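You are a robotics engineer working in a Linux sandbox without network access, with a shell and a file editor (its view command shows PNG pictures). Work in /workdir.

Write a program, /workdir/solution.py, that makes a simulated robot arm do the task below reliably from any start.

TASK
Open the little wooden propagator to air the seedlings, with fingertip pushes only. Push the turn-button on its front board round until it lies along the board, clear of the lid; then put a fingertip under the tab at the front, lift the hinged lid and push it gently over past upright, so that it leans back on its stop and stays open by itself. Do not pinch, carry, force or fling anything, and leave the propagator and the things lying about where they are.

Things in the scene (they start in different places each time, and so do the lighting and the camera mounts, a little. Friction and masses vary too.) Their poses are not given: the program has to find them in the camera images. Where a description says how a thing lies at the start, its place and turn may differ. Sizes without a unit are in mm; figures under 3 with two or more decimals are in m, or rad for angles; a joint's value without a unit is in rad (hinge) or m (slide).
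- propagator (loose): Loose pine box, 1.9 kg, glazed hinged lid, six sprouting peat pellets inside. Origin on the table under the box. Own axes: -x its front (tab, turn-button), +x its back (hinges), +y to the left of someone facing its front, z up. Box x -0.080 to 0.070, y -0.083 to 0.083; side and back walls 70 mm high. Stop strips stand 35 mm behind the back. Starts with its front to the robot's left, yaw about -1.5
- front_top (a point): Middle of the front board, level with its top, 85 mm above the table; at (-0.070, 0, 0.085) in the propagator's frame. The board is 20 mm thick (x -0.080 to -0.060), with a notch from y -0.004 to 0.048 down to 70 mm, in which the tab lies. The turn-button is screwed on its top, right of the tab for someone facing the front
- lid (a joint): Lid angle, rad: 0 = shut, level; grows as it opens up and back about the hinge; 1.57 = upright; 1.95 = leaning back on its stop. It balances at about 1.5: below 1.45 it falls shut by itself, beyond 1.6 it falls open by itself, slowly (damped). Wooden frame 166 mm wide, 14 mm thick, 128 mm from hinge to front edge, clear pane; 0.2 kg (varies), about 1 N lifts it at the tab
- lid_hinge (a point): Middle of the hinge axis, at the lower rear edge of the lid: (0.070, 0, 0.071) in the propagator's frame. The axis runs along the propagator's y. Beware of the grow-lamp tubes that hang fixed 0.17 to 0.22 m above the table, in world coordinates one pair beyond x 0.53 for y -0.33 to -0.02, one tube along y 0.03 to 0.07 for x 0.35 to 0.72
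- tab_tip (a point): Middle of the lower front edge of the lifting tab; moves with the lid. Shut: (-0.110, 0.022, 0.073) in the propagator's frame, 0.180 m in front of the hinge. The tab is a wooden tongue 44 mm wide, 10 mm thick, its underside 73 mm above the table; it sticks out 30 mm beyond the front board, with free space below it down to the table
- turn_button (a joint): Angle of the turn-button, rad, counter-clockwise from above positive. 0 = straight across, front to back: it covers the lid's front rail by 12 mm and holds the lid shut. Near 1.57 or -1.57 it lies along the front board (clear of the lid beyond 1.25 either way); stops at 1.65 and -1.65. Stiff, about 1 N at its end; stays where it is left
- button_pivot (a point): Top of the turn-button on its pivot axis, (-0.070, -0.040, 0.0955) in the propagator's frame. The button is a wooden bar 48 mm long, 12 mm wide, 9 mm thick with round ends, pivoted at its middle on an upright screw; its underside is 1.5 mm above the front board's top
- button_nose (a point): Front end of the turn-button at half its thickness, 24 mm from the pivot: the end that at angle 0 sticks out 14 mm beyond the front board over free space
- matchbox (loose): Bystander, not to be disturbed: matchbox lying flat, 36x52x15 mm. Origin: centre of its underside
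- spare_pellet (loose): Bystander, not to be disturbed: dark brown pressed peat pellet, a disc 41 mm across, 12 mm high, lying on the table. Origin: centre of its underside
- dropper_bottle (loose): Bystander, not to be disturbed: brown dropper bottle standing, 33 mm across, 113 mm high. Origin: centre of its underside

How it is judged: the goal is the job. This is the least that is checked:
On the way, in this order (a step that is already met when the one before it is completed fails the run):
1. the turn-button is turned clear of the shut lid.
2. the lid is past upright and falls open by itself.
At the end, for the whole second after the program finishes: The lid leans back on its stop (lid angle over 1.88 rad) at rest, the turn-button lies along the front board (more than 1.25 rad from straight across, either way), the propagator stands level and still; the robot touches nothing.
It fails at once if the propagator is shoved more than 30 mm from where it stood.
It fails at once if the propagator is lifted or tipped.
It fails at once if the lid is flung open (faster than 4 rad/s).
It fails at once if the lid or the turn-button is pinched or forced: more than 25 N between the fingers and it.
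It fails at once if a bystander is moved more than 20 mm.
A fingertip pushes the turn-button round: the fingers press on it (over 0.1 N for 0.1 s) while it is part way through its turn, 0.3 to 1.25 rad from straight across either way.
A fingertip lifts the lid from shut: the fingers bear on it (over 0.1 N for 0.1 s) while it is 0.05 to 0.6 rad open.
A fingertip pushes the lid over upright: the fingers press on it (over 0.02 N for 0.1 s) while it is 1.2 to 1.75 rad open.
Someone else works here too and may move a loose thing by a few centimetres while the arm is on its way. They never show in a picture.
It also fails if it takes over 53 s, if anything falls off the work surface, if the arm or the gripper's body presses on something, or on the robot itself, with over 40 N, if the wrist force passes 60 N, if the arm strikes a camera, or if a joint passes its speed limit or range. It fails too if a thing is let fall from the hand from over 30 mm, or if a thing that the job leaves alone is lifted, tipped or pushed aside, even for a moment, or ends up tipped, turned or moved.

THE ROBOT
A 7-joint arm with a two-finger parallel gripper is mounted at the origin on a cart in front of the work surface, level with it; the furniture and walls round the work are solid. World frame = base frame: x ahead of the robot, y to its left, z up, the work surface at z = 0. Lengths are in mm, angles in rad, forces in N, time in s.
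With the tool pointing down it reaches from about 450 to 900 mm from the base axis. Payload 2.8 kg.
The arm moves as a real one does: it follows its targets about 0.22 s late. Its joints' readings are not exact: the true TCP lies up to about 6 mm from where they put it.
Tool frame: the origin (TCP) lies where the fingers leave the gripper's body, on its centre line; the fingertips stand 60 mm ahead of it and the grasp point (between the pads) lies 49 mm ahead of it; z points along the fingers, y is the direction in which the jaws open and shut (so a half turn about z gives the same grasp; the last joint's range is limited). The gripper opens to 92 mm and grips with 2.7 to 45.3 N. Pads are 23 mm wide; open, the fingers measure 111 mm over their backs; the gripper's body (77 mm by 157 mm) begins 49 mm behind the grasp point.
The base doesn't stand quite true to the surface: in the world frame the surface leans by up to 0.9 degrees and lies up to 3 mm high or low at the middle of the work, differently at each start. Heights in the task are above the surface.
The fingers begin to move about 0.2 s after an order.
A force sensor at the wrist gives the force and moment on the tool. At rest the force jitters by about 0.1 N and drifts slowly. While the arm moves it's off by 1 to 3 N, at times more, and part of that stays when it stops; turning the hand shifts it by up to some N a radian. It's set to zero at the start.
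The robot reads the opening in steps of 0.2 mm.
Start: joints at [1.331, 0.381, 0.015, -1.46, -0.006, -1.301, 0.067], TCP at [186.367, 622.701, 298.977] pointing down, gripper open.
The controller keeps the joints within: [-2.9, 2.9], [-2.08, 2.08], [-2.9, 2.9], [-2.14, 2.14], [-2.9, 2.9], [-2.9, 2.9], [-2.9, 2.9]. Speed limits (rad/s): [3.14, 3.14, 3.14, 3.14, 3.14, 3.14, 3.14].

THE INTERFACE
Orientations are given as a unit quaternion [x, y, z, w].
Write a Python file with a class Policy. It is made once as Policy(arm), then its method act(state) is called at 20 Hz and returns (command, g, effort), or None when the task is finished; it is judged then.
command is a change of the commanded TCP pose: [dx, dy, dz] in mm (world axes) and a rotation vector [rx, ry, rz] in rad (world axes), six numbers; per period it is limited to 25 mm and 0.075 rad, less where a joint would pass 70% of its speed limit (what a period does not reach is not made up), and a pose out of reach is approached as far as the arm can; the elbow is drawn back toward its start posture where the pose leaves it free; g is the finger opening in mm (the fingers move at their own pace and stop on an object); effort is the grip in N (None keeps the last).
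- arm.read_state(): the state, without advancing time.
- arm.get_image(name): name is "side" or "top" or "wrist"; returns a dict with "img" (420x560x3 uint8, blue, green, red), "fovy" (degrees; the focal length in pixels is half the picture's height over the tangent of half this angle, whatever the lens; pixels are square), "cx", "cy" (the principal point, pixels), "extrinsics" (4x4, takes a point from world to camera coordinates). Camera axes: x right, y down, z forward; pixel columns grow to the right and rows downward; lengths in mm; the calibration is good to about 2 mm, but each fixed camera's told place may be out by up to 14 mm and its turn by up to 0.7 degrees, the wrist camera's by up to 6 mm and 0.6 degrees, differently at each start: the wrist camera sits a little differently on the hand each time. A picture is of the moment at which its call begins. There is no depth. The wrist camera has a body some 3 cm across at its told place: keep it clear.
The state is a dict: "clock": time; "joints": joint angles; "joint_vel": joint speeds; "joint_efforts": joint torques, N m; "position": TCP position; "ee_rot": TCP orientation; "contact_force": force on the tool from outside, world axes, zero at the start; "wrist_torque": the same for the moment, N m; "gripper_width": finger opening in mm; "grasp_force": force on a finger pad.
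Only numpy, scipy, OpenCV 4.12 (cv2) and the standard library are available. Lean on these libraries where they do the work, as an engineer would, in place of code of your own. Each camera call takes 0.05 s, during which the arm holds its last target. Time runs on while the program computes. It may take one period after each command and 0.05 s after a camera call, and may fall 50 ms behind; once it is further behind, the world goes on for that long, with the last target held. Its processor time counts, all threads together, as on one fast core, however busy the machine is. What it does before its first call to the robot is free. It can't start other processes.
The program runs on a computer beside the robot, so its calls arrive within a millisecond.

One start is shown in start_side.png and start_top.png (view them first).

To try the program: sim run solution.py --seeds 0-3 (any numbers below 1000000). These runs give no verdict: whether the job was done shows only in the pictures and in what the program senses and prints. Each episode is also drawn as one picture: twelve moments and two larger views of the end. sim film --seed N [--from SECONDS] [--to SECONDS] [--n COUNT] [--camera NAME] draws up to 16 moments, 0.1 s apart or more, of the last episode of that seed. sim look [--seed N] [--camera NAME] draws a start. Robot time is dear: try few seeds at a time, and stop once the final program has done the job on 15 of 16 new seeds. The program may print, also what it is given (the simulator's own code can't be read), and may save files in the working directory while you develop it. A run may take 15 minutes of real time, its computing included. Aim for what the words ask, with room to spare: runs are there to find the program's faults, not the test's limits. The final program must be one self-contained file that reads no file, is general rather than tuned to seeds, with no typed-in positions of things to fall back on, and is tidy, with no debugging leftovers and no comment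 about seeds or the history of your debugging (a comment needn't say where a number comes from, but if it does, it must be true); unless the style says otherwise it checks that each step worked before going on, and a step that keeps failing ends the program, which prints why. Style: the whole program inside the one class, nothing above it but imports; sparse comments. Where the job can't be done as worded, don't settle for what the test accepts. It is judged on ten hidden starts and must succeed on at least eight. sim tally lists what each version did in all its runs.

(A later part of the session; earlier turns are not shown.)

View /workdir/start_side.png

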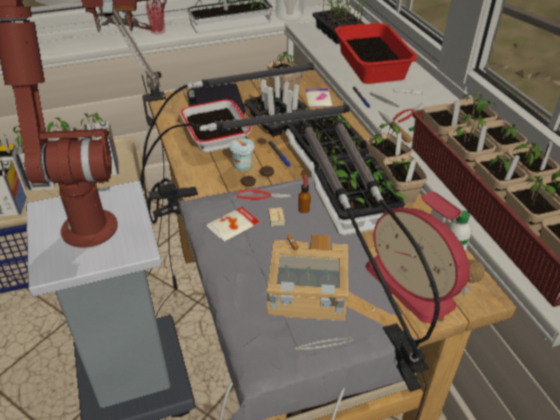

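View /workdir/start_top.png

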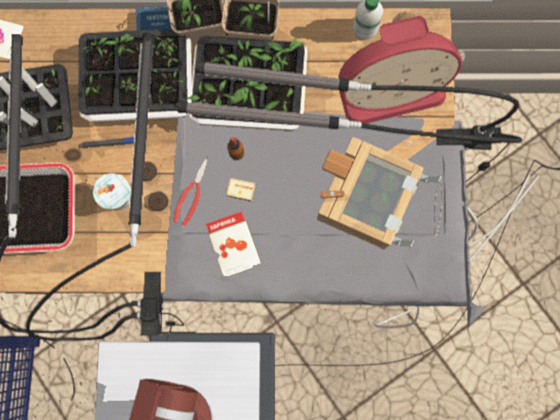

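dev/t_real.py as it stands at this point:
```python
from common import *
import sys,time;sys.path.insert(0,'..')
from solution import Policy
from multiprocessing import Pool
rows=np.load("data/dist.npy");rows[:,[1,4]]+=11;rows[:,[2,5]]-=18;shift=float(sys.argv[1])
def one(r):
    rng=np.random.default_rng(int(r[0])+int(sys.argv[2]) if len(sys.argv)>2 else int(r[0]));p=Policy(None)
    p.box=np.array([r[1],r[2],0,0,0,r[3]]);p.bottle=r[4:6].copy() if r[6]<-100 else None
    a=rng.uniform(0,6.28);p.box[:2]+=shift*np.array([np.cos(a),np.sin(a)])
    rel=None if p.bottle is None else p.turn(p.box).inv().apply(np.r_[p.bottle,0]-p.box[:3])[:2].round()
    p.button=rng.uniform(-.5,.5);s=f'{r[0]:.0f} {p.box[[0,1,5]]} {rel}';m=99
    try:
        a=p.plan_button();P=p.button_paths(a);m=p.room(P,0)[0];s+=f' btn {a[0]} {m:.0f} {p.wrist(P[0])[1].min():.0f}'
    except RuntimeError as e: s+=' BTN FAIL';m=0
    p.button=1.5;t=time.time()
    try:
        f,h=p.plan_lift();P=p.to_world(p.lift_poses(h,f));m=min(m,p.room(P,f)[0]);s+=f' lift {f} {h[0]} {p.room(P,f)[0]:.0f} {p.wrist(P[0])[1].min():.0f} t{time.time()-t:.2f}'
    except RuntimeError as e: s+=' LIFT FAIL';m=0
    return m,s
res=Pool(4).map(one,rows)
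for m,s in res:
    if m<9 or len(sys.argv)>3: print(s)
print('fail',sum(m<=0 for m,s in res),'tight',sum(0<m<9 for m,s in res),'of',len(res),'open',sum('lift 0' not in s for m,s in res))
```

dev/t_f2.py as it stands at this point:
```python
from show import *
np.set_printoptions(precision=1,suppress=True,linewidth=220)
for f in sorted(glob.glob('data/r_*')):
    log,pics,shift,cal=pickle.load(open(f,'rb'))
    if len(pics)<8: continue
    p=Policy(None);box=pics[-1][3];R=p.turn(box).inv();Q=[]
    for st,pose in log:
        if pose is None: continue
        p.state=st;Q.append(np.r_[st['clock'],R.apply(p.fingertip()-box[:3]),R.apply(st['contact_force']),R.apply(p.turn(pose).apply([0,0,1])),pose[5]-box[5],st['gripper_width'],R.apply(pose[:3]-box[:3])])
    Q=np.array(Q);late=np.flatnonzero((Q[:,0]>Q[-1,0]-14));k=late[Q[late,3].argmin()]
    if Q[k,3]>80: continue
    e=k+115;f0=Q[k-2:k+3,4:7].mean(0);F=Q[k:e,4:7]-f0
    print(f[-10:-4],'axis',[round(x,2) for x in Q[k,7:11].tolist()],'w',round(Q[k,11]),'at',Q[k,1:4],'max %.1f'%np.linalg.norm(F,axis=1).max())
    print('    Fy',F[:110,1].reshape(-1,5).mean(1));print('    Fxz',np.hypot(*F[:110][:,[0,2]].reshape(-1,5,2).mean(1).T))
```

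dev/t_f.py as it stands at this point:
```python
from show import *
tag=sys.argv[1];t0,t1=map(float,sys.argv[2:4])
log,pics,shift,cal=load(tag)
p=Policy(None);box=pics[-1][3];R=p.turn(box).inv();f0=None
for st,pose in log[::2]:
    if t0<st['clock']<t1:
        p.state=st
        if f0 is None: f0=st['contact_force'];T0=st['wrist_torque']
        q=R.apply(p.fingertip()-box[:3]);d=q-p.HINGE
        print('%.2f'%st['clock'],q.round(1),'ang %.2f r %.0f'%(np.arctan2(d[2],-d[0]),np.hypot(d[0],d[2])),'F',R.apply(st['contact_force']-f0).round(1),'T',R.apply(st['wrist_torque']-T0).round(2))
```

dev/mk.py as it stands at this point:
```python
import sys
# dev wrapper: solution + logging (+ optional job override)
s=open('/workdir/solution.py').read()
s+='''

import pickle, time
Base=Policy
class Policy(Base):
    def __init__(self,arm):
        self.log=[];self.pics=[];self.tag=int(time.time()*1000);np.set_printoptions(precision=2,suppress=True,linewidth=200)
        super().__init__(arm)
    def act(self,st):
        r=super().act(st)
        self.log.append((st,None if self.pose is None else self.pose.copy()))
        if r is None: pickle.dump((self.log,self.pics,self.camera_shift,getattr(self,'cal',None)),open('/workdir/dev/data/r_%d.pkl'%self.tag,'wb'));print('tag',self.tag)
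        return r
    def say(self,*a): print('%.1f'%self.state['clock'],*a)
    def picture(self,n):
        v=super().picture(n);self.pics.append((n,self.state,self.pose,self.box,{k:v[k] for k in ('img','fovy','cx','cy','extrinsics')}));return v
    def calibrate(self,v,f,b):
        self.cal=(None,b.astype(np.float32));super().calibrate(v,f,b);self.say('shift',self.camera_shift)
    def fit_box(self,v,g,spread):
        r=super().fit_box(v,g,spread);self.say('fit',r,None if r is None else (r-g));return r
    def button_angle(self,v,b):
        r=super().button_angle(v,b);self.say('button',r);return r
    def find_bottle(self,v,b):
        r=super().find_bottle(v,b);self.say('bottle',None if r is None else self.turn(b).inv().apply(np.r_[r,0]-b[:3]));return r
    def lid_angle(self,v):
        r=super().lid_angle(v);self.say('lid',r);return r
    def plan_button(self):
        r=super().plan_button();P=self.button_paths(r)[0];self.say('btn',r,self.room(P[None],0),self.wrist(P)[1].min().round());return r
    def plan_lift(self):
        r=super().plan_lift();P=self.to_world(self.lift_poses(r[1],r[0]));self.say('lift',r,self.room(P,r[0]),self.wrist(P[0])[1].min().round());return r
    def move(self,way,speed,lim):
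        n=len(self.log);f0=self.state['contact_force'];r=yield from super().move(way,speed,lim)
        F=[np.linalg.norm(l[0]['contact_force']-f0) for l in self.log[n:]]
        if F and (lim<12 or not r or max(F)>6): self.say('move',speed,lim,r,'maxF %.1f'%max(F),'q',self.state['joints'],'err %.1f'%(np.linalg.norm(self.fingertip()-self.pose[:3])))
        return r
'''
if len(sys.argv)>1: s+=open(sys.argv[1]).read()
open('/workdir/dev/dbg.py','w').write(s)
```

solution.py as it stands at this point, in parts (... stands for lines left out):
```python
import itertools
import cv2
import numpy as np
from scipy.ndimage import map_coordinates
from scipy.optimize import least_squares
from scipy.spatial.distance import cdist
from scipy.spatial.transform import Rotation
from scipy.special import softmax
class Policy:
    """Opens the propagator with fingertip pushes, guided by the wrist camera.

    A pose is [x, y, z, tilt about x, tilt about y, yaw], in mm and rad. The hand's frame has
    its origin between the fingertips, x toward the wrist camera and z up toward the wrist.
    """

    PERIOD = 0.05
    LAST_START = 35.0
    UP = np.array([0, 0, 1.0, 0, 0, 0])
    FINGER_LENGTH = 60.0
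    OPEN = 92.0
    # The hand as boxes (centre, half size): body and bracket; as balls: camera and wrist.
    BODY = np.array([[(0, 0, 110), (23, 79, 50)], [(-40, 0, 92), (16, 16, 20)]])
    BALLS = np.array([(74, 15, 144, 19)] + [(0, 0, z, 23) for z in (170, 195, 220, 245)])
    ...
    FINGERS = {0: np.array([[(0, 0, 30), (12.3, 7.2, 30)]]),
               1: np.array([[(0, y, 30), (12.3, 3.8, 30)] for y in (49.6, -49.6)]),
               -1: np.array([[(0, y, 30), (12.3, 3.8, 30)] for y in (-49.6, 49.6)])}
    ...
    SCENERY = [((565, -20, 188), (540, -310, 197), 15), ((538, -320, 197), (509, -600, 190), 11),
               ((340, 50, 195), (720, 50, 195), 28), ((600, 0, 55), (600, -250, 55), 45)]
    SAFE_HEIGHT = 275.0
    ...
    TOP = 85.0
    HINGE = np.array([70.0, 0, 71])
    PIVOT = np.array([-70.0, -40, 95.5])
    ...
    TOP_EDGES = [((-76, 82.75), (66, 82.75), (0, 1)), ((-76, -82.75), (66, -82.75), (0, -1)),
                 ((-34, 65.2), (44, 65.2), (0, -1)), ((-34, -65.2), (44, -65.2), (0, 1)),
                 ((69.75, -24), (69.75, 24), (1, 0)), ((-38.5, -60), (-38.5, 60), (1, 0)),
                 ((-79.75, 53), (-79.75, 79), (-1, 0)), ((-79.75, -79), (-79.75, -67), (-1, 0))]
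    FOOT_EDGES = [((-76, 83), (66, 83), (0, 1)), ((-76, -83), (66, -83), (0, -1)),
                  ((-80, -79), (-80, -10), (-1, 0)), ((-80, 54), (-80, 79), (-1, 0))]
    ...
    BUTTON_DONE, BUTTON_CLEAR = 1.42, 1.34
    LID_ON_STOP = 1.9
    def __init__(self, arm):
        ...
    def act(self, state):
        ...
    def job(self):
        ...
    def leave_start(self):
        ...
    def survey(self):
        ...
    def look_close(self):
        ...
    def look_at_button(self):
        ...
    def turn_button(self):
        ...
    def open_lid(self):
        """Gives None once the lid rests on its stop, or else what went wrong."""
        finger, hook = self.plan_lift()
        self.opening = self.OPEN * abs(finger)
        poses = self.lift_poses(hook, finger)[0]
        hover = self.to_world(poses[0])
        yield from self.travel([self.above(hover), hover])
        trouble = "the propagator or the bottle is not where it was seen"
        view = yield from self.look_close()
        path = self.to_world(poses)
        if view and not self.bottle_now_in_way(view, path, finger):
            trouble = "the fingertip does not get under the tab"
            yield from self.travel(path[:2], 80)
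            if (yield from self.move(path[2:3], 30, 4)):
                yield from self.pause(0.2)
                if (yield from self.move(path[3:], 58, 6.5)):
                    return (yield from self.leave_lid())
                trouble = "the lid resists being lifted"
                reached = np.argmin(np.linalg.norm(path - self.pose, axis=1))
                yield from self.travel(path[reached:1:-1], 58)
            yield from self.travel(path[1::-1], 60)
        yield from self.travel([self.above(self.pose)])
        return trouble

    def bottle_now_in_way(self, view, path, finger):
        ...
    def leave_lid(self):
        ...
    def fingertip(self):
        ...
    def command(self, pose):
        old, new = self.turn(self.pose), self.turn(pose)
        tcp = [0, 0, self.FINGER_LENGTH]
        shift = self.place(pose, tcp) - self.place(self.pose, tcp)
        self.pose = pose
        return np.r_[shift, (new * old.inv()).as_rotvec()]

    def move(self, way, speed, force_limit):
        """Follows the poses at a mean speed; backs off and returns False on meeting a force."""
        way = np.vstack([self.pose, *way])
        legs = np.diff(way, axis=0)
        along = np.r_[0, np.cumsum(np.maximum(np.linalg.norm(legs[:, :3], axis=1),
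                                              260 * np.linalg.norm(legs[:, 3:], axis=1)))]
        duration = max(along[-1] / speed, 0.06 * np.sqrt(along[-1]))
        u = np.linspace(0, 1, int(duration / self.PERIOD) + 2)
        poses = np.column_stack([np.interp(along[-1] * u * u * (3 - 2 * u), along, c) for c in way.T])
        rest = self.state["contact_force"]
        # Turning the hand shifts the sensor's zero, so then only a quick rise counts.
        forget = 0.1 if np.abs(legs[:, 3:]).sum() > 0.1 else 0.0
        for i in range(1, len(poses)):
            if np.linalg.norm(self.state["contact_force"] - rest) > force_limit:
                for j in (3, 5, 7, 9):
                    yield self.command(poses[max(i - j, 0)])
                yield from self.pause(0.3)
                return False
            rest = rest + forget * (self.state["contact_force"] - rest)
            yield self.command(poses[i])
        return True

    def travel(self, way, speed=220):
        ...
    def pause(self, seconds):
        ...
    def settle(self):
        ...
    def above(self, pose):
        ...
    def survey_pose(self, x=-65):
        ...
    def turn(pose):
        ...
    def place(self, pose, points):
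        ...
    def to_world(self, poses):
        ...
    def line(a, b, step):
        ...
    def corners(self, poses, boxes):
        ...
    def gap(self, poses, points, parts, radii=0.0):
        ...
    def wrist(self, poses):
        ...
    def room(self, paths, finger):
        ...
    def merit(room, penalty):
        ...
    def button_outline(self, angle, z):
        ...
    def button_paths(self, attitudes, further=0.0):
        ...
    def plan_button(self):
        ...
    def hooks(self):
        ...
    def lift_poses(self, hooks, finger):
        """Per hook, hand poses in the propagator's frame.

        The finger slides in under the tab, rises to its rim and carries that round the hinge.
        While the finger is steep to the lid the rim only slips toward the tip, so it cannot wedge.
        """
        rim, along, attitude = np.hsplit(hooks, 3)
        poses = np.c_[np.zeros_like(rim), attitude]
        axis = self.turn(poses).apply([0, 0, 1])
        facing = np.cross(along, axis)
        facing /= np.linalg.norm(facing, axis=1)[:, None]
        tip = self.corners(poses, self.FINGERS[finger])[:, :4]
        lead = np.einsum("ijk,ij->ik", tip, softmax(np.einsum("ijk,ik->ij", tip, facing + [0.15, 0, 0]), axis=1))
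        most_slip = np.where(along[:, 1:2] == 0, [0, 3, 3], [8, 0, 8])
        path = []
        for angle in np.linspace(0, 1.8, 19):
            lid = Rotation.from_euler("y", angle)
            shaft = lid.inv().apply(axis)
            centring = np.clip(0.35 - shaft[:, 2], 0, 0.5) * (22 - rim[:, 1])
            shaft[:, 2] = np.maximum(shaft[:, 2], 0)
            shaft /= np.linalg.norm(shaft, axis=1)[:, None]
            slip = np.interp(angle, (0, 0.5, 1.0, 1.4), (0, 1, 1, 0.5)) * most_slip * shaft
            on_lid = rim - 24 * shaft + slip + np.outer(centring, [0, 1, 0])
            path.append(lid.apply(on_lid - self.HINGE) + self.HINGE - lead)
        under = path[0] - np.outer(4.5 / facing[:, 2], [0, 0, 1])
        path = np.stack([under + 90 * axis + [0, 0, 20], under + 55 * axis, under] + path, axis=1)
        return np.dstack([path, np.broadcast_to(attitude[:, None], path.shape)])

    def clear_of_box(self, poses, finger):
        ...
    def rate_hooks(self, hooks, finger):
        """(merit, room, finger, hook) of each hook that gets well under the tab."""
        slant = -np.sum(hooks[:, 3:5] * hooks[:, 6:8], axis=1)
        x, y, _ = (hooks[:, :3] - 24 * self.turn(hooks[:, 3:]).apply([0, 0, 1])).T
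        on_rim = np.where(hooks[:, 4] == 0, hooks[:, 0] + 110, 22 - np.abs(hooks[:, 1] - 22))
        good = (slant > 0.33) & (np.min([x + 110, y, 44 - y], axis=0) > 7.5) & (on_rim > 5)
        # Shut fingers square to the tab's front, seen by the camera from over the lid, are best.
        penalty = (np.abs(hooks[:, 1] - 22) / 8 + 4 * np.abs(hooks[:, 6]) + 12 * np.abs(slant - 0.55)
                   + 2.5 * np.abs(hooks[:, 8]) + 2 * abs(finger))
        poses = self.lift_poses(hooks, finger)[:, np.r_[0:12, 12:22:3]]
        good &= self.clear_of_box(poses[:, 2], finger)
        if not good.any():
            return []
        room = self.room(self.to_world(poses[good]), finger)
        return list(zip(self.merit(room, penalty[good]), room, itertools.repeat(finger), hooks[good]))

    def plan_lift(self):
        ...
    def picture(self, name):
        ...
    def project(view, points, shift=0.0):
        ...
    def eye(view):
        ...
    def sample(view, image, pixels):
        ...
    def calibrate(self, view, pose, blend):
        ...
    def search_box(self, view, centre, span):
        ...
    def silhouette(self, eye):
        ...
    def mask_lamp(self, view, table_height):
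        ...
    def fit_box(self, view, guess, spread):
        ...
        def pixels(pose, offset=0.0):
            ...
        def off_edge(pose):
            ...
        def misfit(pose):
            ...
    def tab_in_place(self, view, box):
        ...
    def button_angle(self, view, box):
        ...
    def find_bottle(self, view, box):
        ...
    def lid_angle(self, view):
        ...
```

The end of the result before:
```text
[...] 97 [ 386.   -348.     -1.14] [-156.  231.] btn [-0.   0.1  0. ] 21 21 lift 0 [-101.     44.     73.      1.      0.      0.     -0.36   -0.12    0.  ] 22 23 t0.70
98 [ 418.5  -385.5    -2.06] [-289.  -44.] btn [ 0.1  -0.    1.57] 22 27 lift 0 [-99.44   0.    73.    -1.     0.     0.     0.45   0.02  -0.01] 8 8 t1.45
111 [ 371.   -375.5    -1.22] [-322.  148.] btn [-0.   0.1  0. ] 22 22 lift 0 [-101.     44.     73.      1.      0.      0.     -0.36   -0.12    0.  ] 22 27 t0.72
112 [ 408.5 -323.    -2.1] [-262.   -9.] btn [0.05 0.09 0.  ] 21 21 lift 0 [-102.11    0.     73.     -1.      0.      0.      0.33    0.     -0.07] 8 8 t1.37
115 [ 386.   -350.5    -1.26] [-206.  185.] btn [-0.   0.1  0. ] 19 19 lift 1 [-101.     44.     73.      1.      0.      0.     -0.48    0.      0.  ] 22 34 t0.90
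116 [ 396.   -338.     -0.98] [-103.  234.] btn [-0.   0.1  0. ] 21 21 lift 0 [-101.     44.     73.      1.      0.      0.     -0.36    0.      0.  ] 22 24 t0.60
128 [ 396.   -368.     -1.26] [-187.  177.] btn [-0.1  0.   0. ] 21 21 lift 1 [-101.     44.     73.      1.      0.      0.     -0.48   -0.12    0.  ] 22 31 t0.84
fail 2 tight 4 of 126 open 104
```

```bash
cd /workdir; cp solution.py dev/v14.py; python3 - <<'E'
s=open('solution.py').read()
def rep(a,b):
    global s
    assert s.count(a)==1,a
    s=s.replace(a,b)
rep('''    def move(self, way, speed, force_limit):
        """Follows the poses at a mean speed; backs off and returns False on meeting a force."""
''','''    def move(self, way, speed, force_limit, give=0.0):
        """Follows the poses at a mean speed; backs off and returns False at the force limit.

        To a lesser force of over 2 N it gives way, by at most `give` mm.
        """
''')
rep('''        for i in range(1, len(poses)):
            if np.linalg.norm(self.state["contact_force"] - rest) > force_limit:
                for j in (3, 5, 7, 9):
                    yield self.command(poses[max(i - j, 0)])
                yield from self.pause(0.3)
                return False
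            rest = rest + forget * (self.state["contact_force"] - rest)
            yield self.command(poses[i])
''','''        aside = np.zeros(6)
        for i in range(1, len(poses)):
            force = self.state["contact_force"] - rest
            size = np.linalg.norm(force)
            if size > force_limit:
                for j in (3, 5, 7, 9):
                    yield self.command(poses[max(i - j, 0)] + aside)
                yield from self.pause(0.3)
                return False
            if size > 2:
                aside[:3] += 0.15 * (size - 2) * force / size
                aside *= min(give / np.linalg.norm(aside), 1)
            rest = rest + forget * force
            yield self.command(poses[i] + aside)
''')
rep('self.move(path[3:], 58, 6.5))','self.move(path[3:], 58, 6.5, give=3.5))')
rep('np.clip(0.35 - shaft[:, 2], 0, 0.5)','np.clip(0.15 - shaft[:, 2], 0, 0.5)')
rep('''        penalty = (np.abs(hooks[:, 1] - 22) / 8 + 4 * np.abs(hooks[:, 6]) + 12 * np.abs(slant - 0.55)
                   + 2.5 * np.abs(hooks[:, 8]) + 2 * abs(finger))
''','''        penalty = (np.abs(hooks[:, 1] - 22) / 8 + 4 * np.abs(hooks[:, 6]) + 12 * np.abs(slant - 0.55)
                   + 2.5 * np.abs(hooks[:, 8]) + 2 * abs(finger))
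        # With little slant a finger rubs the tab's side rather than bearing it up.
        penalty += 70 * np.abs(hooks[:, 3]) * np.maximum(0.48 - slant, 0)
''')
rep('LAST_START = 35.0','LAST_START = 33.0')
open('solution.py','w').write(s)
m=open('dev/mk.py').read()
m=m.replace('def move(self,way,speed,lim):','def move(self,way,speed,lim,give=0.):').replace('super().move(way,speed,lim)','super().move(way,speed,lim,give)')
open('dev/mk.py','w').write(m)
E
cd dev; OMP_NUM_THREADS=1 python3 t_real.py 0 0 all > /tmp/plans.txt; grep -v "lift.*\[-110\. " /tmp/plans.txt
```

```text
3 [ 418.5  -370.5    -1.22] [-223.  191.] btn [0. 0. 0.] 22 23 lift 1 [-96.    44.    73.     1.     0.     0.    -0.48  -0.36   0.  ] 21 21 t0.92
6 [ 373.5 -370.5   -1.3] [-191.  210.] btn [-0.   0.1  0. ] 21 21 lift 1 [-101.     44.     73.      1.      0.      0.     -0.48    0.      0.  ] 22 35 t0.88
15 [ 453.5  -408.     -1.98] [-289.  -32.] btn [ 0.17 -0.    1.57] 17 30 LIFT FAIL
19 [ 456.   -373.     -1.98] [-240.  -68.] btn [ 0.17 -0.    1.57] 19 26 LIFT FAIL
23 [ 413.5  -385.5    -2.02] [-194.  -16.] btn [ 0.17 -0.    0.  ] 19 19 lift 0 [-101.      0.     73.     -1.      0.      0.      0.36    0.      0.  ] 12 14 t0.47
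24 [ 448.5  -375.5    -1.82] [-150.  -66.] btn [ 0.17 -0.    1.57] 22 22 lift 0 [-99.25   0.    73.    -1.     0.     0.     0.45   0.03  -0.01] 2 11 t1.46
30 [ 438.5 -393.    -1.7] [-160.  -67.] btn [ 0.1 -0.   0. ] 22 28 lift 0 [-101.      0.     73.     -1.      0.      0.      0.36    0.      0.  ] 10 17 t0.59
36 [ 471.   -400.5    -1.42] [-207.   11.] btn [ 0.    0.   -1.57] 22 35 lift 0 [-101.      0.     73.     -1.      0.      0.      0.48    0.      0.  ] 17 20 t0.59
41 [ 366.   -393.     -1.22] [-209.  252.] btn [-0.   0.1  0. ] 22 24 lift 1 [-101.     44.     73.      1.      0.      0.     -0.48    0.      0.  ] 22 32 t0.77
43 [ 441.  -363.    -1.1] [-186.  175.] btn [0. 0. 0.] 22 26 lift -1 [-101.      0.     73.     -1.      0.      0.      0.48    0.      0.  ] 18 19 t0.89
50 [ 466.   -408.     -1.58] [-203.  -63.] btn [ 0.    0.   -1.57] 22 29 lift 0 [-101.      0.     73.     -1.      0.      0.      0.48    0.      0.  ] 13 18 t0.54
53 [ 423.5  -320.5    -1.14] [-127.  166.] btn [-0.   0.1  0. ] 22 22 lift 1 [-101.     44.     73.      1.      0.      0.     -0.48   -0.12    0.  ] 22 28 t0.76
56 [ 403.5  -375.5    -1.02] [-166.  230.] btn [0. 0. 0.] 21 21 lift 1 [-101.     44.     73.      1.      0.      0.     -0.48    0.      0.  ] 22 29 t0.75
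58 [ 438.5  -393.     -1.98] [-188.  -52.] btn [ 0.17 -0.    1.57] 22 25 lift 0 [-101.17    0.     73.     -1.      0.      0.      0.58    0.03   -0.06] 2 2 t1.38
65 [ 371.  -375.5   -1.7] [-167.   33.] btn [-0.1  0.   0. ] 22 22 lift 1 [-101.      0.     73.     -1.      0.      0.      0.36    0.      3.14] 13 13 t0.68
78 [ 408.5  -298.     -1.22] [-150.  183.] btn [-0.    0.17 -1.57] 21 21 lift 1 [-101.     44.     73.      1.      0.      0.     -0.48   -0.12    0.  ] 22 27 t0.70
97 [ 386.   -348.     -1.14] [-156.  231.] btn [-0.   0.1  0. ] 21 21 lift 1 [-101.     44.     73.      1.      0.      0.     -0.48    0.      0.  ] 22 27 t0.67
98 [ 418.5  -385.5    -2.06] [-289.  -44.] btn [ 0.1  -0.    1.57] 22 27 lift 0 [-101.17    0.     73.     -1.      0.      0.      0.46    0.03   -0.06] 7 7 t1.49
111 [ 371.   -375.5    -1.22] [-322.  148.] btn [-0.   0.1  0. ] 22 22 lift 1 [-101.     44.     73.      1.      0.      0.     -0.48    0.      0.  ] 22 31 t0.73
115 [ 386.   -350.5    -1.26] [-206.  185.] btn [-0.   0.1  0. ] 19 19 lift 1 [-101.     44.     73.      1.      0.      0.     -0.48    0.      0.  ] 22 34 t0.74
116 [ 396.   -338.     -0.98] [-103.  234.] btn [-0.   0.1  0. ] 21 21 lift 1 [-101.    44.    73.     1.     0.     0.    -0.6    0.     0. ] 22 25 t0.64
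128 [ 396.   -368.     -1.26] [-187.  177.] btn [-0.1  0.   0. ] 21 21 lift 1 [-101.     44.     73.      1.      0.      0.     -0.48   -0.12    0.  ] 22 31 t0.84
fail 2 tight 4 of 126 open 110
```

```bash
cd /workdir; python3 dev/mk.py; sim run dev/dbg.py --seeds 410,6,24 | grep -E "seed .*ran|peaks|lift|move 58|lid|Stop|False"; sim tally | tail -2; cd dev; python3 t_f2.py | tail -9
```

```text
seed 410: ran (35.76 s, 0.41 s of it while the program computed)
  peaks (forces smoothed over 0.04 s; joint_speed as a share of its limit): {'wrist_N': 3.5, 'joint_speed': 0.51}
    18.1 lift (1, array([[-110.  ,   10.  ,   73.  ,    0.  ,    1.  ,    0.  ,   -0.  ,   -0.36,    0.  ]])) [10.48] 22.0
    30.2 move 58 6.5 True maxF 1.8 q [-0.46  0.22 -0.25 -1.79 -0.33 -1.04  1.37] err 1.9
    33.9 lid 1.9400000000000004
    34.4 lid 1.9400000000000004
    Done: the lid leans on its stop.
seed 6: ran (35.53 s, 0.33 s of it while the program computed)
  peaks (forces smoothed over 0.04 s; joint_speed as a share of its limit): {'wrist_N': 1.53, 'joint_speed': 0.53}
    17.8 lift (0, array([[-110.  ,   22.  ,   73.  ,    0.  ,    1.  ,    0.  ,   -0.48,   -0.36,    0.  ]])) [18.86] 19.0
    29.9 move 58 6.5 True maxF 1.8 q [-0.32  0.41 -0.25 -1.64 -0.53 -1.22  0.96] err 1.9
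    33.6 lid 1.9400000000000004
    34.2 lid 1.9400000000000004
    Done: the lid leans on its stop.
seed 24: ran (33.36 s, 0.81 s of it while the program computed)
  peaks (forces smoothed over 0.04 s; joint_speed as a share of its limit): {'wrist_N': 2.78, 'joint_speed': 0.39}
    15.8 lift (0, array([[-99.88,   0.  ,  73.  ,  -1.  ,   0.  ,   0.  ,   0.45,  -0.01,   0.02]])) [2.33] 11.0
    27.9 move 58 6.5 True maxF 3.2 q [-0.67  0.25 -0.24 -1.74  0.44 -0.84  0.64] err 2.0
    31.5 lid 1.9600000000000004
    32.0 lid 1.9600000000000004
    Done: the lid leans on its stop.
version 16, dev/dbg.py: 3 runs, on seeds 6,24,410; peak wrist force 4 N, highest fall 0 mm, largest shift of a thing to be left alone 0 mm
The program as it stands hasn't run.
323714 axis [-0.36, -0.0, 0.93, 0.0] w 92 at [-113.   -40.    33.3] max 1.8
    Fy [-0.  -0.   0.1 -0.3  0.1 -0.   0.1  0.2 -0.2  0.2 -0.4 -0.3 -0.2 -0.1 -0.2 -0.2  0.1 -0.1  0.1  0.   0.1 -0.2]
    Fxz [0.  0.3 0.3 1.1 1.4 1.  1.1 1.3 1.2 1.2 1.  0.8 0.7 0.7 0.5 0.5 0.4 0.3 0.  0.2 0.2 0.2]
324307 axis [-0.01, -0.44, 0.9, 0.02] w 0 at [-111.5    3.6   37.4] max 3.3
    Fy [-0.  -0.1 -0.1 -1.4 -1.7 -2.2 -2.2 -1.2 -1.2 -1.8 -2.4 -2.  -1.2 -2.2 -1.7 -0.4 -0.  -0.1  0.1 -0.1  0.  -0.2]
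    Fxz [0.1 0.2 0.8 1.6 1.3 1.3 1.6 1.3 1.7 2.1 1.6 1.  0.9 0.3 0.3 0.4 0.3 0.1 0.2 0.2 0.1 0.2]
324313 axis [-0.34, 0.45, 0.83, 0.0] w 0 at [-113.    14.2   35.9] max 1.8
    Fy [ 0.  -0.1 -0.2 -0.1 -0.3 -0.5 -0.2 -0.2 -0.1  0.1 -0.3 -0.3 -0.6 -0.3 -0.4  0.2  0.4 -0.4 -0.1 -0.2 -0.1  0. ]
    Fxz [0.1 0.3 0.2 1.4 1.  1.3 1.1 1.1 1.5 1.1 1.  0.9 0.8 1.  0.5 0.8 0.4 0.4 0.6 0.4 0.3 0.3]
```

```bash
cd /workdir; cat > dev/ov_hook.py <<'E'
    def plan_lift(self): return 0,np.array([[-101.,0,73,-1,0,0,.36,0,0]])
E
python3 dev/mk.py dev/ov_hook.py; sim run dev/dbg.py --seeds 410 | grep -E "seed .*ran|peaks|lift|move 58|lid|Stop|False|tag"; sim tally | tail -2; cd dev; python3 t_f2.py | tail -3;  python3 t_f.py $(ls -t data | head -1 | sed 's/r_//;s/.pkl//') 24.7 30.2 | awk 'NR%2'
```

```text
seed 410: ran (34.96 s, 0.06 s of it while the program computed)
  peaks (forces smoothed over 0.04 s; joint_speed as a share of its limit): {'wrist_N': 3.5, 'joint_speed': 0.41}
    29.5 move 58 6.5 True maxF 2.9 q [-0.69  0.22 -0.23 -1.76  0.31 -0.89  0.84] err 2.1
    33.1 lid 1.9400000000000004
    33.6 lid 1.9400000000000004
    Done: the lid leans on its stop.
    tag 1799224392053
version 17, dev/dbg.py: 1 runs, on seeds 410; peak wrist force 4 N, highest fall 0 mm, largest shift of a thing to be left alone 0 mm
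The program as it stands hasn't run.
392053 axis [0.0, -0.35, 0.93, 0.0] w 0 at [-112.7    1.5   35. ] max 2.7
    Fy [ 0.  -0.  -0.1 -0.8 -1.3 -2.1 -1.6 -1.4 -0.9 -0.8 -1.3 -1.1 -1.2 -0.9 -2.  -0.8 -0.2 -0.1  0.3  0.   0.   0. ]
    Fxz [0.  0.3 0.4 1.3 1.1 1.2 1.5 1.1 1.3 1.5 1.4 1.2 1.2 0.7 0.8 0.6 0.4 0.4 0.2 0.3 0.2 0.3]
24.76 [-112.6    1.5   43.5] ang -0.15 r 185 F [0. 0. 0.] T [0. 0. 0.]
24.96 [-112.6    0.8   50.4] ang -0.11 r 184 F [ 0.5 -0.2 -0.9] T [-0.18  0.01  0.01]
25.16 [-112.1    0.8   59.6] ang -0.06 r 182 F [ 0.  -1.  -0.6] T [-0.24  0.03  0.02]
25.36 [-110.7    0.8   70.3] ang -0.00 r 181 F [-0.3 -1.4 -0.2] T [-0.32  0.09  0.02]
25.56 [-108.4    0.7   82.4] ang 0.06 r 179 F [-0.2 -1.6 -0.4] T [-0.37  0.07  0.01]
25.76 [-104.9    0.6   95.5] ang 0.14 r 177 F [-0.1 -1.3 -1.3] T [-0.37  0.05  0.02]
25.96 [-100.     0.5  109.2] ang 0.22 r 174 F [-0.2 -1.  -0.4] T [-0.33  0.03 -0.01]
26.16 [-93.6   0.3 123.3] ang 0.31 r 172 F [ 0.8 -0.3 -0.7] T [-0.23  0.   -0.  ]
26.36 [-85.7   0.2 137.2] ang 0.40 r 169 F [-0.  -0.7 -0.7] T [-0.22  0.01  0.  ]
26.56 [-76.1   0.  150.8] ang 0.50 r 166 F [-0.1 -0.5 -1. ] T [-0.21  0.03  0.01]
26.76 [-64.9  -0.  163.5] ang 0.60 r 164 F [-0.2 -1.  -0.3] T [-0.23  0.05  0.03]
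26.96 [-52.4  -0.1 175.2] ang 0.71 r 161 F [-0.4 -0.5 -0.4] T [-0.26  0.05  0.02]
27.16 [-38.6  -0.1 185.7] ang 0.81 r 158 F [-0.3 -1.3 -0.2] T [-0.26  0.06  0.02]
27.36 [-23.   -0.3 196. ] ang 0.93 r 156 F [ 0.2 -0.2 -0.2] T [-0.15  0.04  0.01]
27.56 [ -8.1  -0.3 203. ] ang 1.04 r 153 F [-0.5 -0.7  0. ] T [-0.21  0.07  0.03]
27.76 [  6.5  -0.2 207.9] ang 1.14 r 151 F [-0.3 -1.9  0.9] T [-0.27  0.1   0.04]
27.96 [ 22.1  -0.1 211.8] ang 1.24 r 149 F [-0.8 -0.4  1.1] T [-0.15  0.05  0.03]
28.16 [ 35.9   0.6 214.2] ang 1.34 r 147 F [-0.1  0.5  0.5] T [-0.08  0.03  0.02]
28.36 [ 47.4   2.6 215.5] ang 1.42 r 146 F [0.  0.  0.4] T [-0.03  0.03  0.01]
28.56 [ 59.3   4.  215.8] ang 1.50 r 145 F [-0.2  0.2  0.4] T [-0.    0.01  0.  ]
28.76 [ 70.2   4.9 215.2] ang 1.57 r 144 F [-0.   0.8  0.8] T [-0.03  0.02  0.02]
28.96 [ 79.    6.  214.3] ang 1.63 r 144 F [0.2 0.6 0.1] T [ 0.    0.01 -0.01]
29.16 [ 85.7   6.9 213.2] ang 1.68 r 143 F [ 0.3 -0.   0.2] T [-0.01  0.01 -0.01]
29.36 [ 90.2   7.7 212.4] ang 1.71 r 143 F [0.1 0.5 0.3] T [ 0.    0.01 -0.01]
29.56 [ 92.6   8.  211.8] ang 1.73 r 143 F [-0.   0.4  0.6] T [-0.01  0.   -0.01]
29.76 [ 93.5   8.5 211.2] ang 1.74 r 142 F [0.2 0.3 0.5] T [-0.02  0.02  0.  ]
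29.96 [ 93.2   8.9 212.5] ang 1.73 r 143 F [0.4 0.2 0.2] T [ 0.01 -0.    0.  ]
30.16 [ 82.4   7.2 218.3] ang 1.66 r 148 F [-0.9  0.8  0.1] T [0.08 0.12 0.04]
```

```bash
cd /workdir; sim run solution.py --seeds 500-505 | grep -v -e drawn -e printed; sim tally | tail -1
```

```text
seed 500: ran (36.28 s, 0.58 s of it while the program computed)
  peaks (forces smoothed over 0.04 s; joint_speed as a share of its limit): {'wrist_N': 2.06, 'joint_speed': 0.53}
    Done: the lid leans on its stop.
seed 501: ran (35.75 s, 0.55 s of it while the program computed)
  peaks (forces smoothed over 0.04 s; joint_speed as a share of its limit): {'wrist_N': 3.45, 'joint_speed': 0.51}
    Done: the lid leans on its stop.
seed 502: ran (35.66 s, 0.41 s of it while the program computed)
  peaks (forces smoothed over 0.04 s; joint_speed as a share of its limit): {'wrist_N': 2.16, 'joint_speed': 0.48}
    Done: the lid leans on its stop.
seed 503: ran (35.58 s, 0.38 s of it while the program computed)
  peaks (forces smoothed over 0.04 s; joint_speed as a share of its limit): {'wrist_N': 4.95, 'joint_speed': 0.52}
    Done: the lid leans on its stop.
seed 504: ran (34.93 s, 0.38 s of it while the program computed)
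  peaks (forces smoothed over 0.04 s; joint_speed as a share of its limit): {'wrist_N': 2.11, 'joint_speed': 0.51}
    Done: the lid leans on its stop.
seed 505: ran (35.42 s, 0.52 s of it while the program computed)
  peaks (forces smoothed over 0.04 s; joint_speed as a share of its limit): {'wrist_N': 2.52, 'joint_speed': 0.52}
    Done: the lid leans on its stop.
6 run
version 18, solution.py as it stands: 6 runs, on seeds 500-505; peak wrist force 5 N, highest fall 0 mm, largest shift of a thing to be left alone 0 mm
```

```bash
cd /workdir; sim run solution.py --seeds 506-510 | grep -v -e drawn -e printed; sim tally | tail -1
```

```text
seed 506: ran (35.98 s, 0.47 s of it while the program computed)
  peaks (forces smoothed over 0.04 s; joint_speed as a share of its limit): {'wrist_N': 2.81, 'joint_speed': 0.51}
    Done: the lid leans on its stop.
seed 507: ran (35.43 s, 0.42 s of it while the program computed)
  peaks (forces smoothed over 0.04 s; joint_speed as a share of its limit): {'wrist_N': 3.28, 'joint_speed': 0.51}
    Done: the lid leans on its stop.
seed 508: ran (36.07 s, 0.52 s of it while the program computed)
  peaks (forces smoothed over 0.04 s; joint_speed as a share of its limit): {'wrist_N': 2.04, 'joint_speed': 0.49}
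    Done: the lid leans on its stop.
seed 509: ran (35.55 s, 0.45 s of it while the program computed)
  peaks (forces smoothed over 0.04 s; joint_speed as a share of its limit): {'wrist_N': 1.55, 'joint_speed': 0.52}
    Done: the lid leans on its stop.
seed 510: ran (35.01 s, 0.46 s of it while the program computed)
  peaks (forces smoothed over 0.04 s; joint_speed as a share of its limit): {'wrist_N': 2.1, 'joint_speed': 0.49}
    Done: the lid leans on its stop.
5 run
version 18, solution.py as it stands: 11 runs, on seeds 500-510; peak wrist force 5 N, highest fall 0 mm, largest shift of a thing to be left alone 0 mm
```

```bash
cd /workdir; sim run solution.py --seeds 511-515 | grep -v -e drawn -e printed; sim tally | tail -1; python3 - <<'E'
import cv2,glob,numpy as np
ims=[]
for s in range(500,516):
    im=cv2.imread(sorted(glob.glob(f'pics/film_*_{s}.png'))[-1])[675:,:600].copy();cv2.putText(im,str(s),(480,440),0,1.5,(0,255,255),3);ims.append(cv2.resize(im,None,fx=.75,fy=.75,interpolation=cv2.INTER_AREA))
cv2.imwrite('pics/ends.png',np.vstack([np.hstack(ims[i:i+4]) for i in range(0,16,4)]))
E
```

View /workdir/pics/ends.png

```text
seed 511: ran (35.81 s, 0.51 s of it while the program computed)
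  peaks (forces smoothed over 0.04 s; joint_speed as a share of its limit): {'wrist_N': 2.22, 'joint_speed': 0.49}
    Done: the lid leans on its stop.
seed 512: ran (35.51 s, 0.41 s of it while the program computed)
  peaks (forces smoothed over 0.04 s; joint_speed as a share of its limit): {'wrist_N': 2.06, 'joint_speed': 0.53}
    Done: the lid leans on its stop.
seed 513: ran (35.72 s, 0.47 s of it while the program computed)
  peaks (forces smoothed over 0.04 s; joint_speed as a share of its limit): {'wrist_N': 2.95, 'joint_speed': 0.52}
    Done: the lid leans on its stop.
seed 514: ran (36.61 s, 0.46 s of it while the program computed)
  peaks (forces smoothed over 0.04 s; joint_speed as a share of its limit): {'wrist_N': 3.16, 'joint_speed': 0.5}
    Done: the lid leans on its stop.
seed 515: ran (35.74 s, 0.64 s of it while the program computed)
  peaks (forces smoothed over 0.04 s; joint_speed as a share of its limit): {'wrist_N': 2.03, 'joint_speed': 0.49}
    Done: the lid leans on its stop.
5 run
version 18, solution.py as it stands: 16 runs, on seeds 500-515; peak wrist force 5 N, highest fall 0 mm, largest shift of a thing to be left alone 0 mm
```

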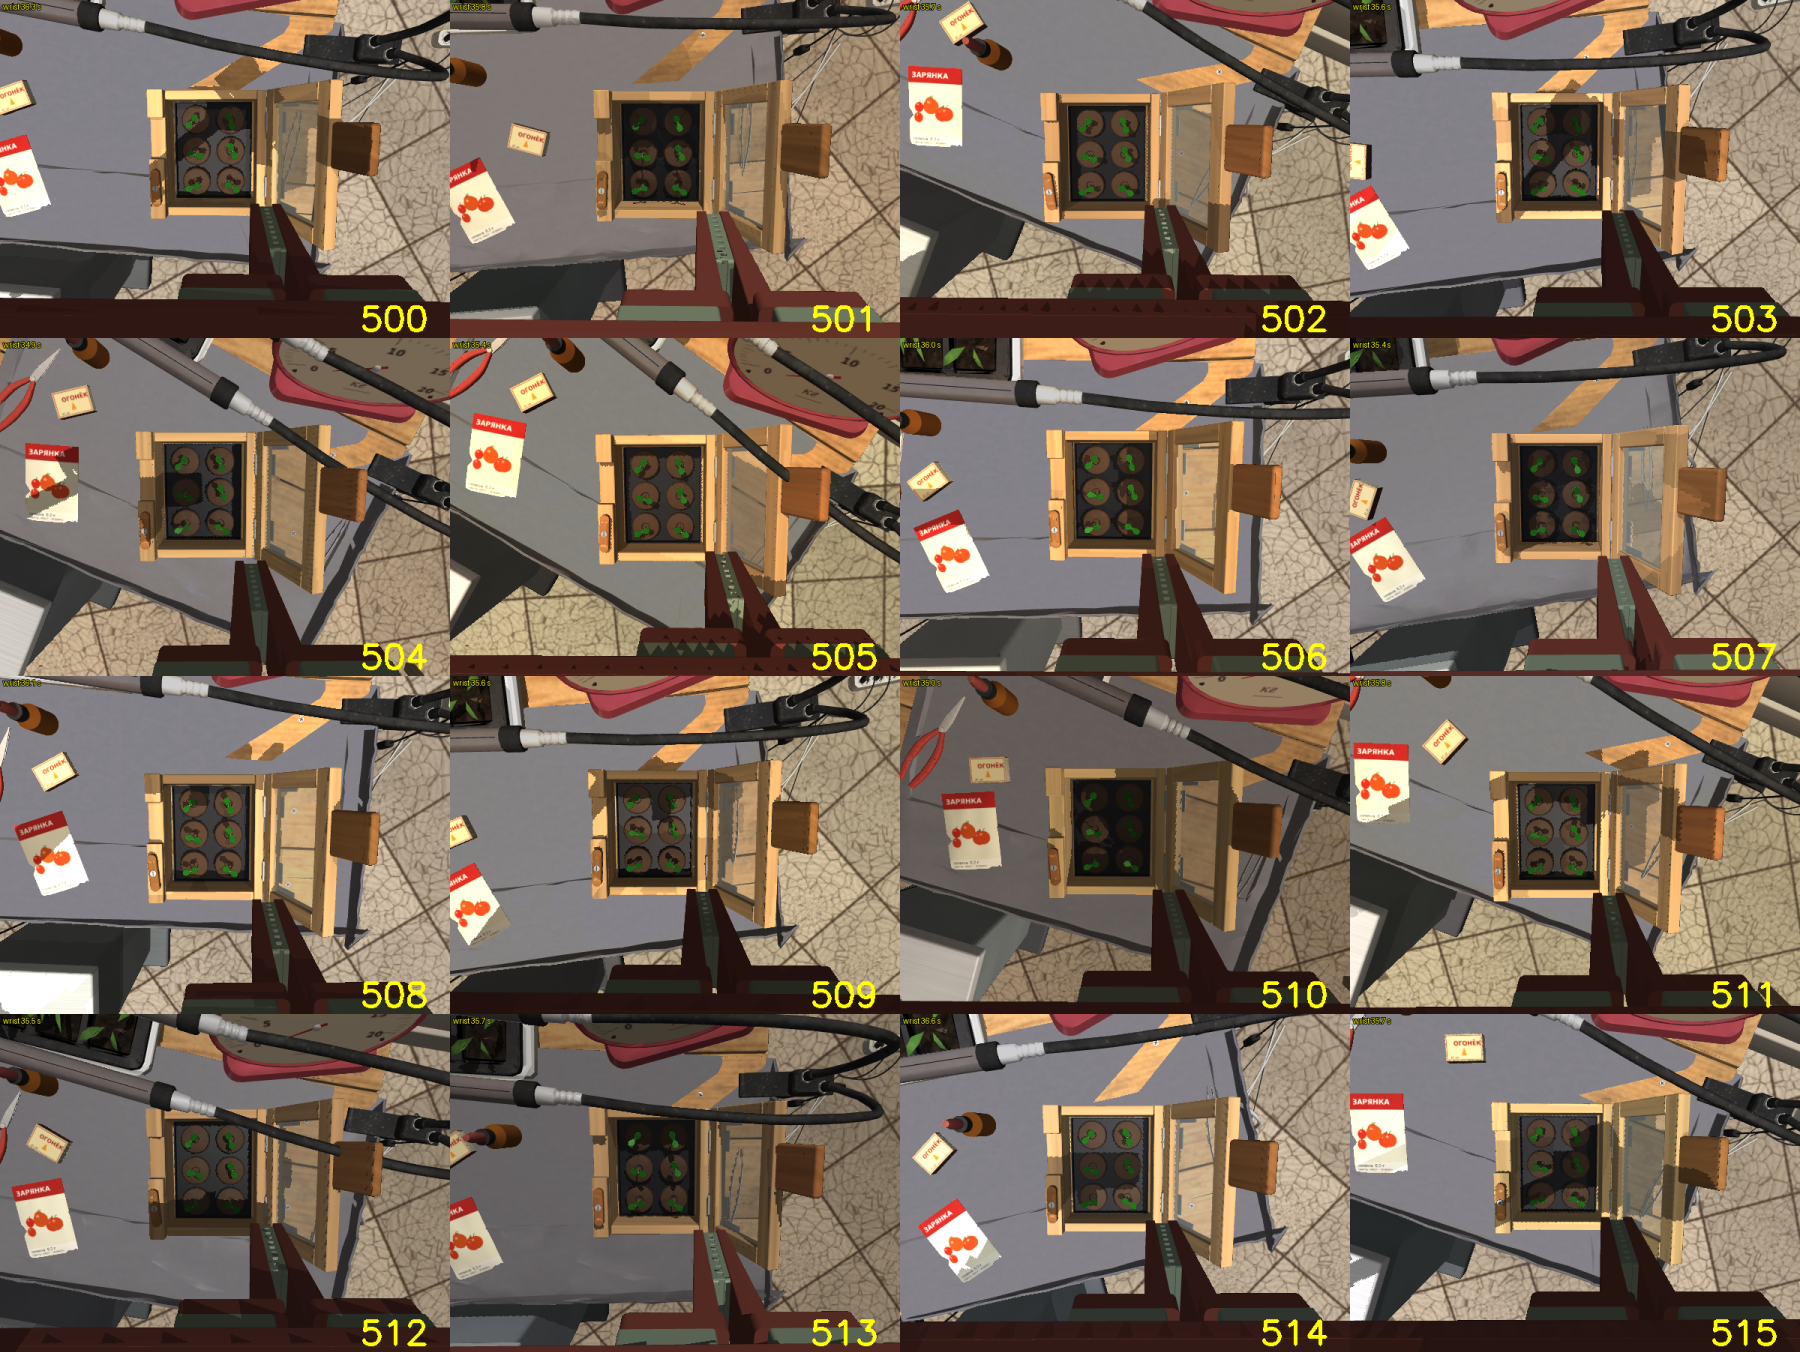

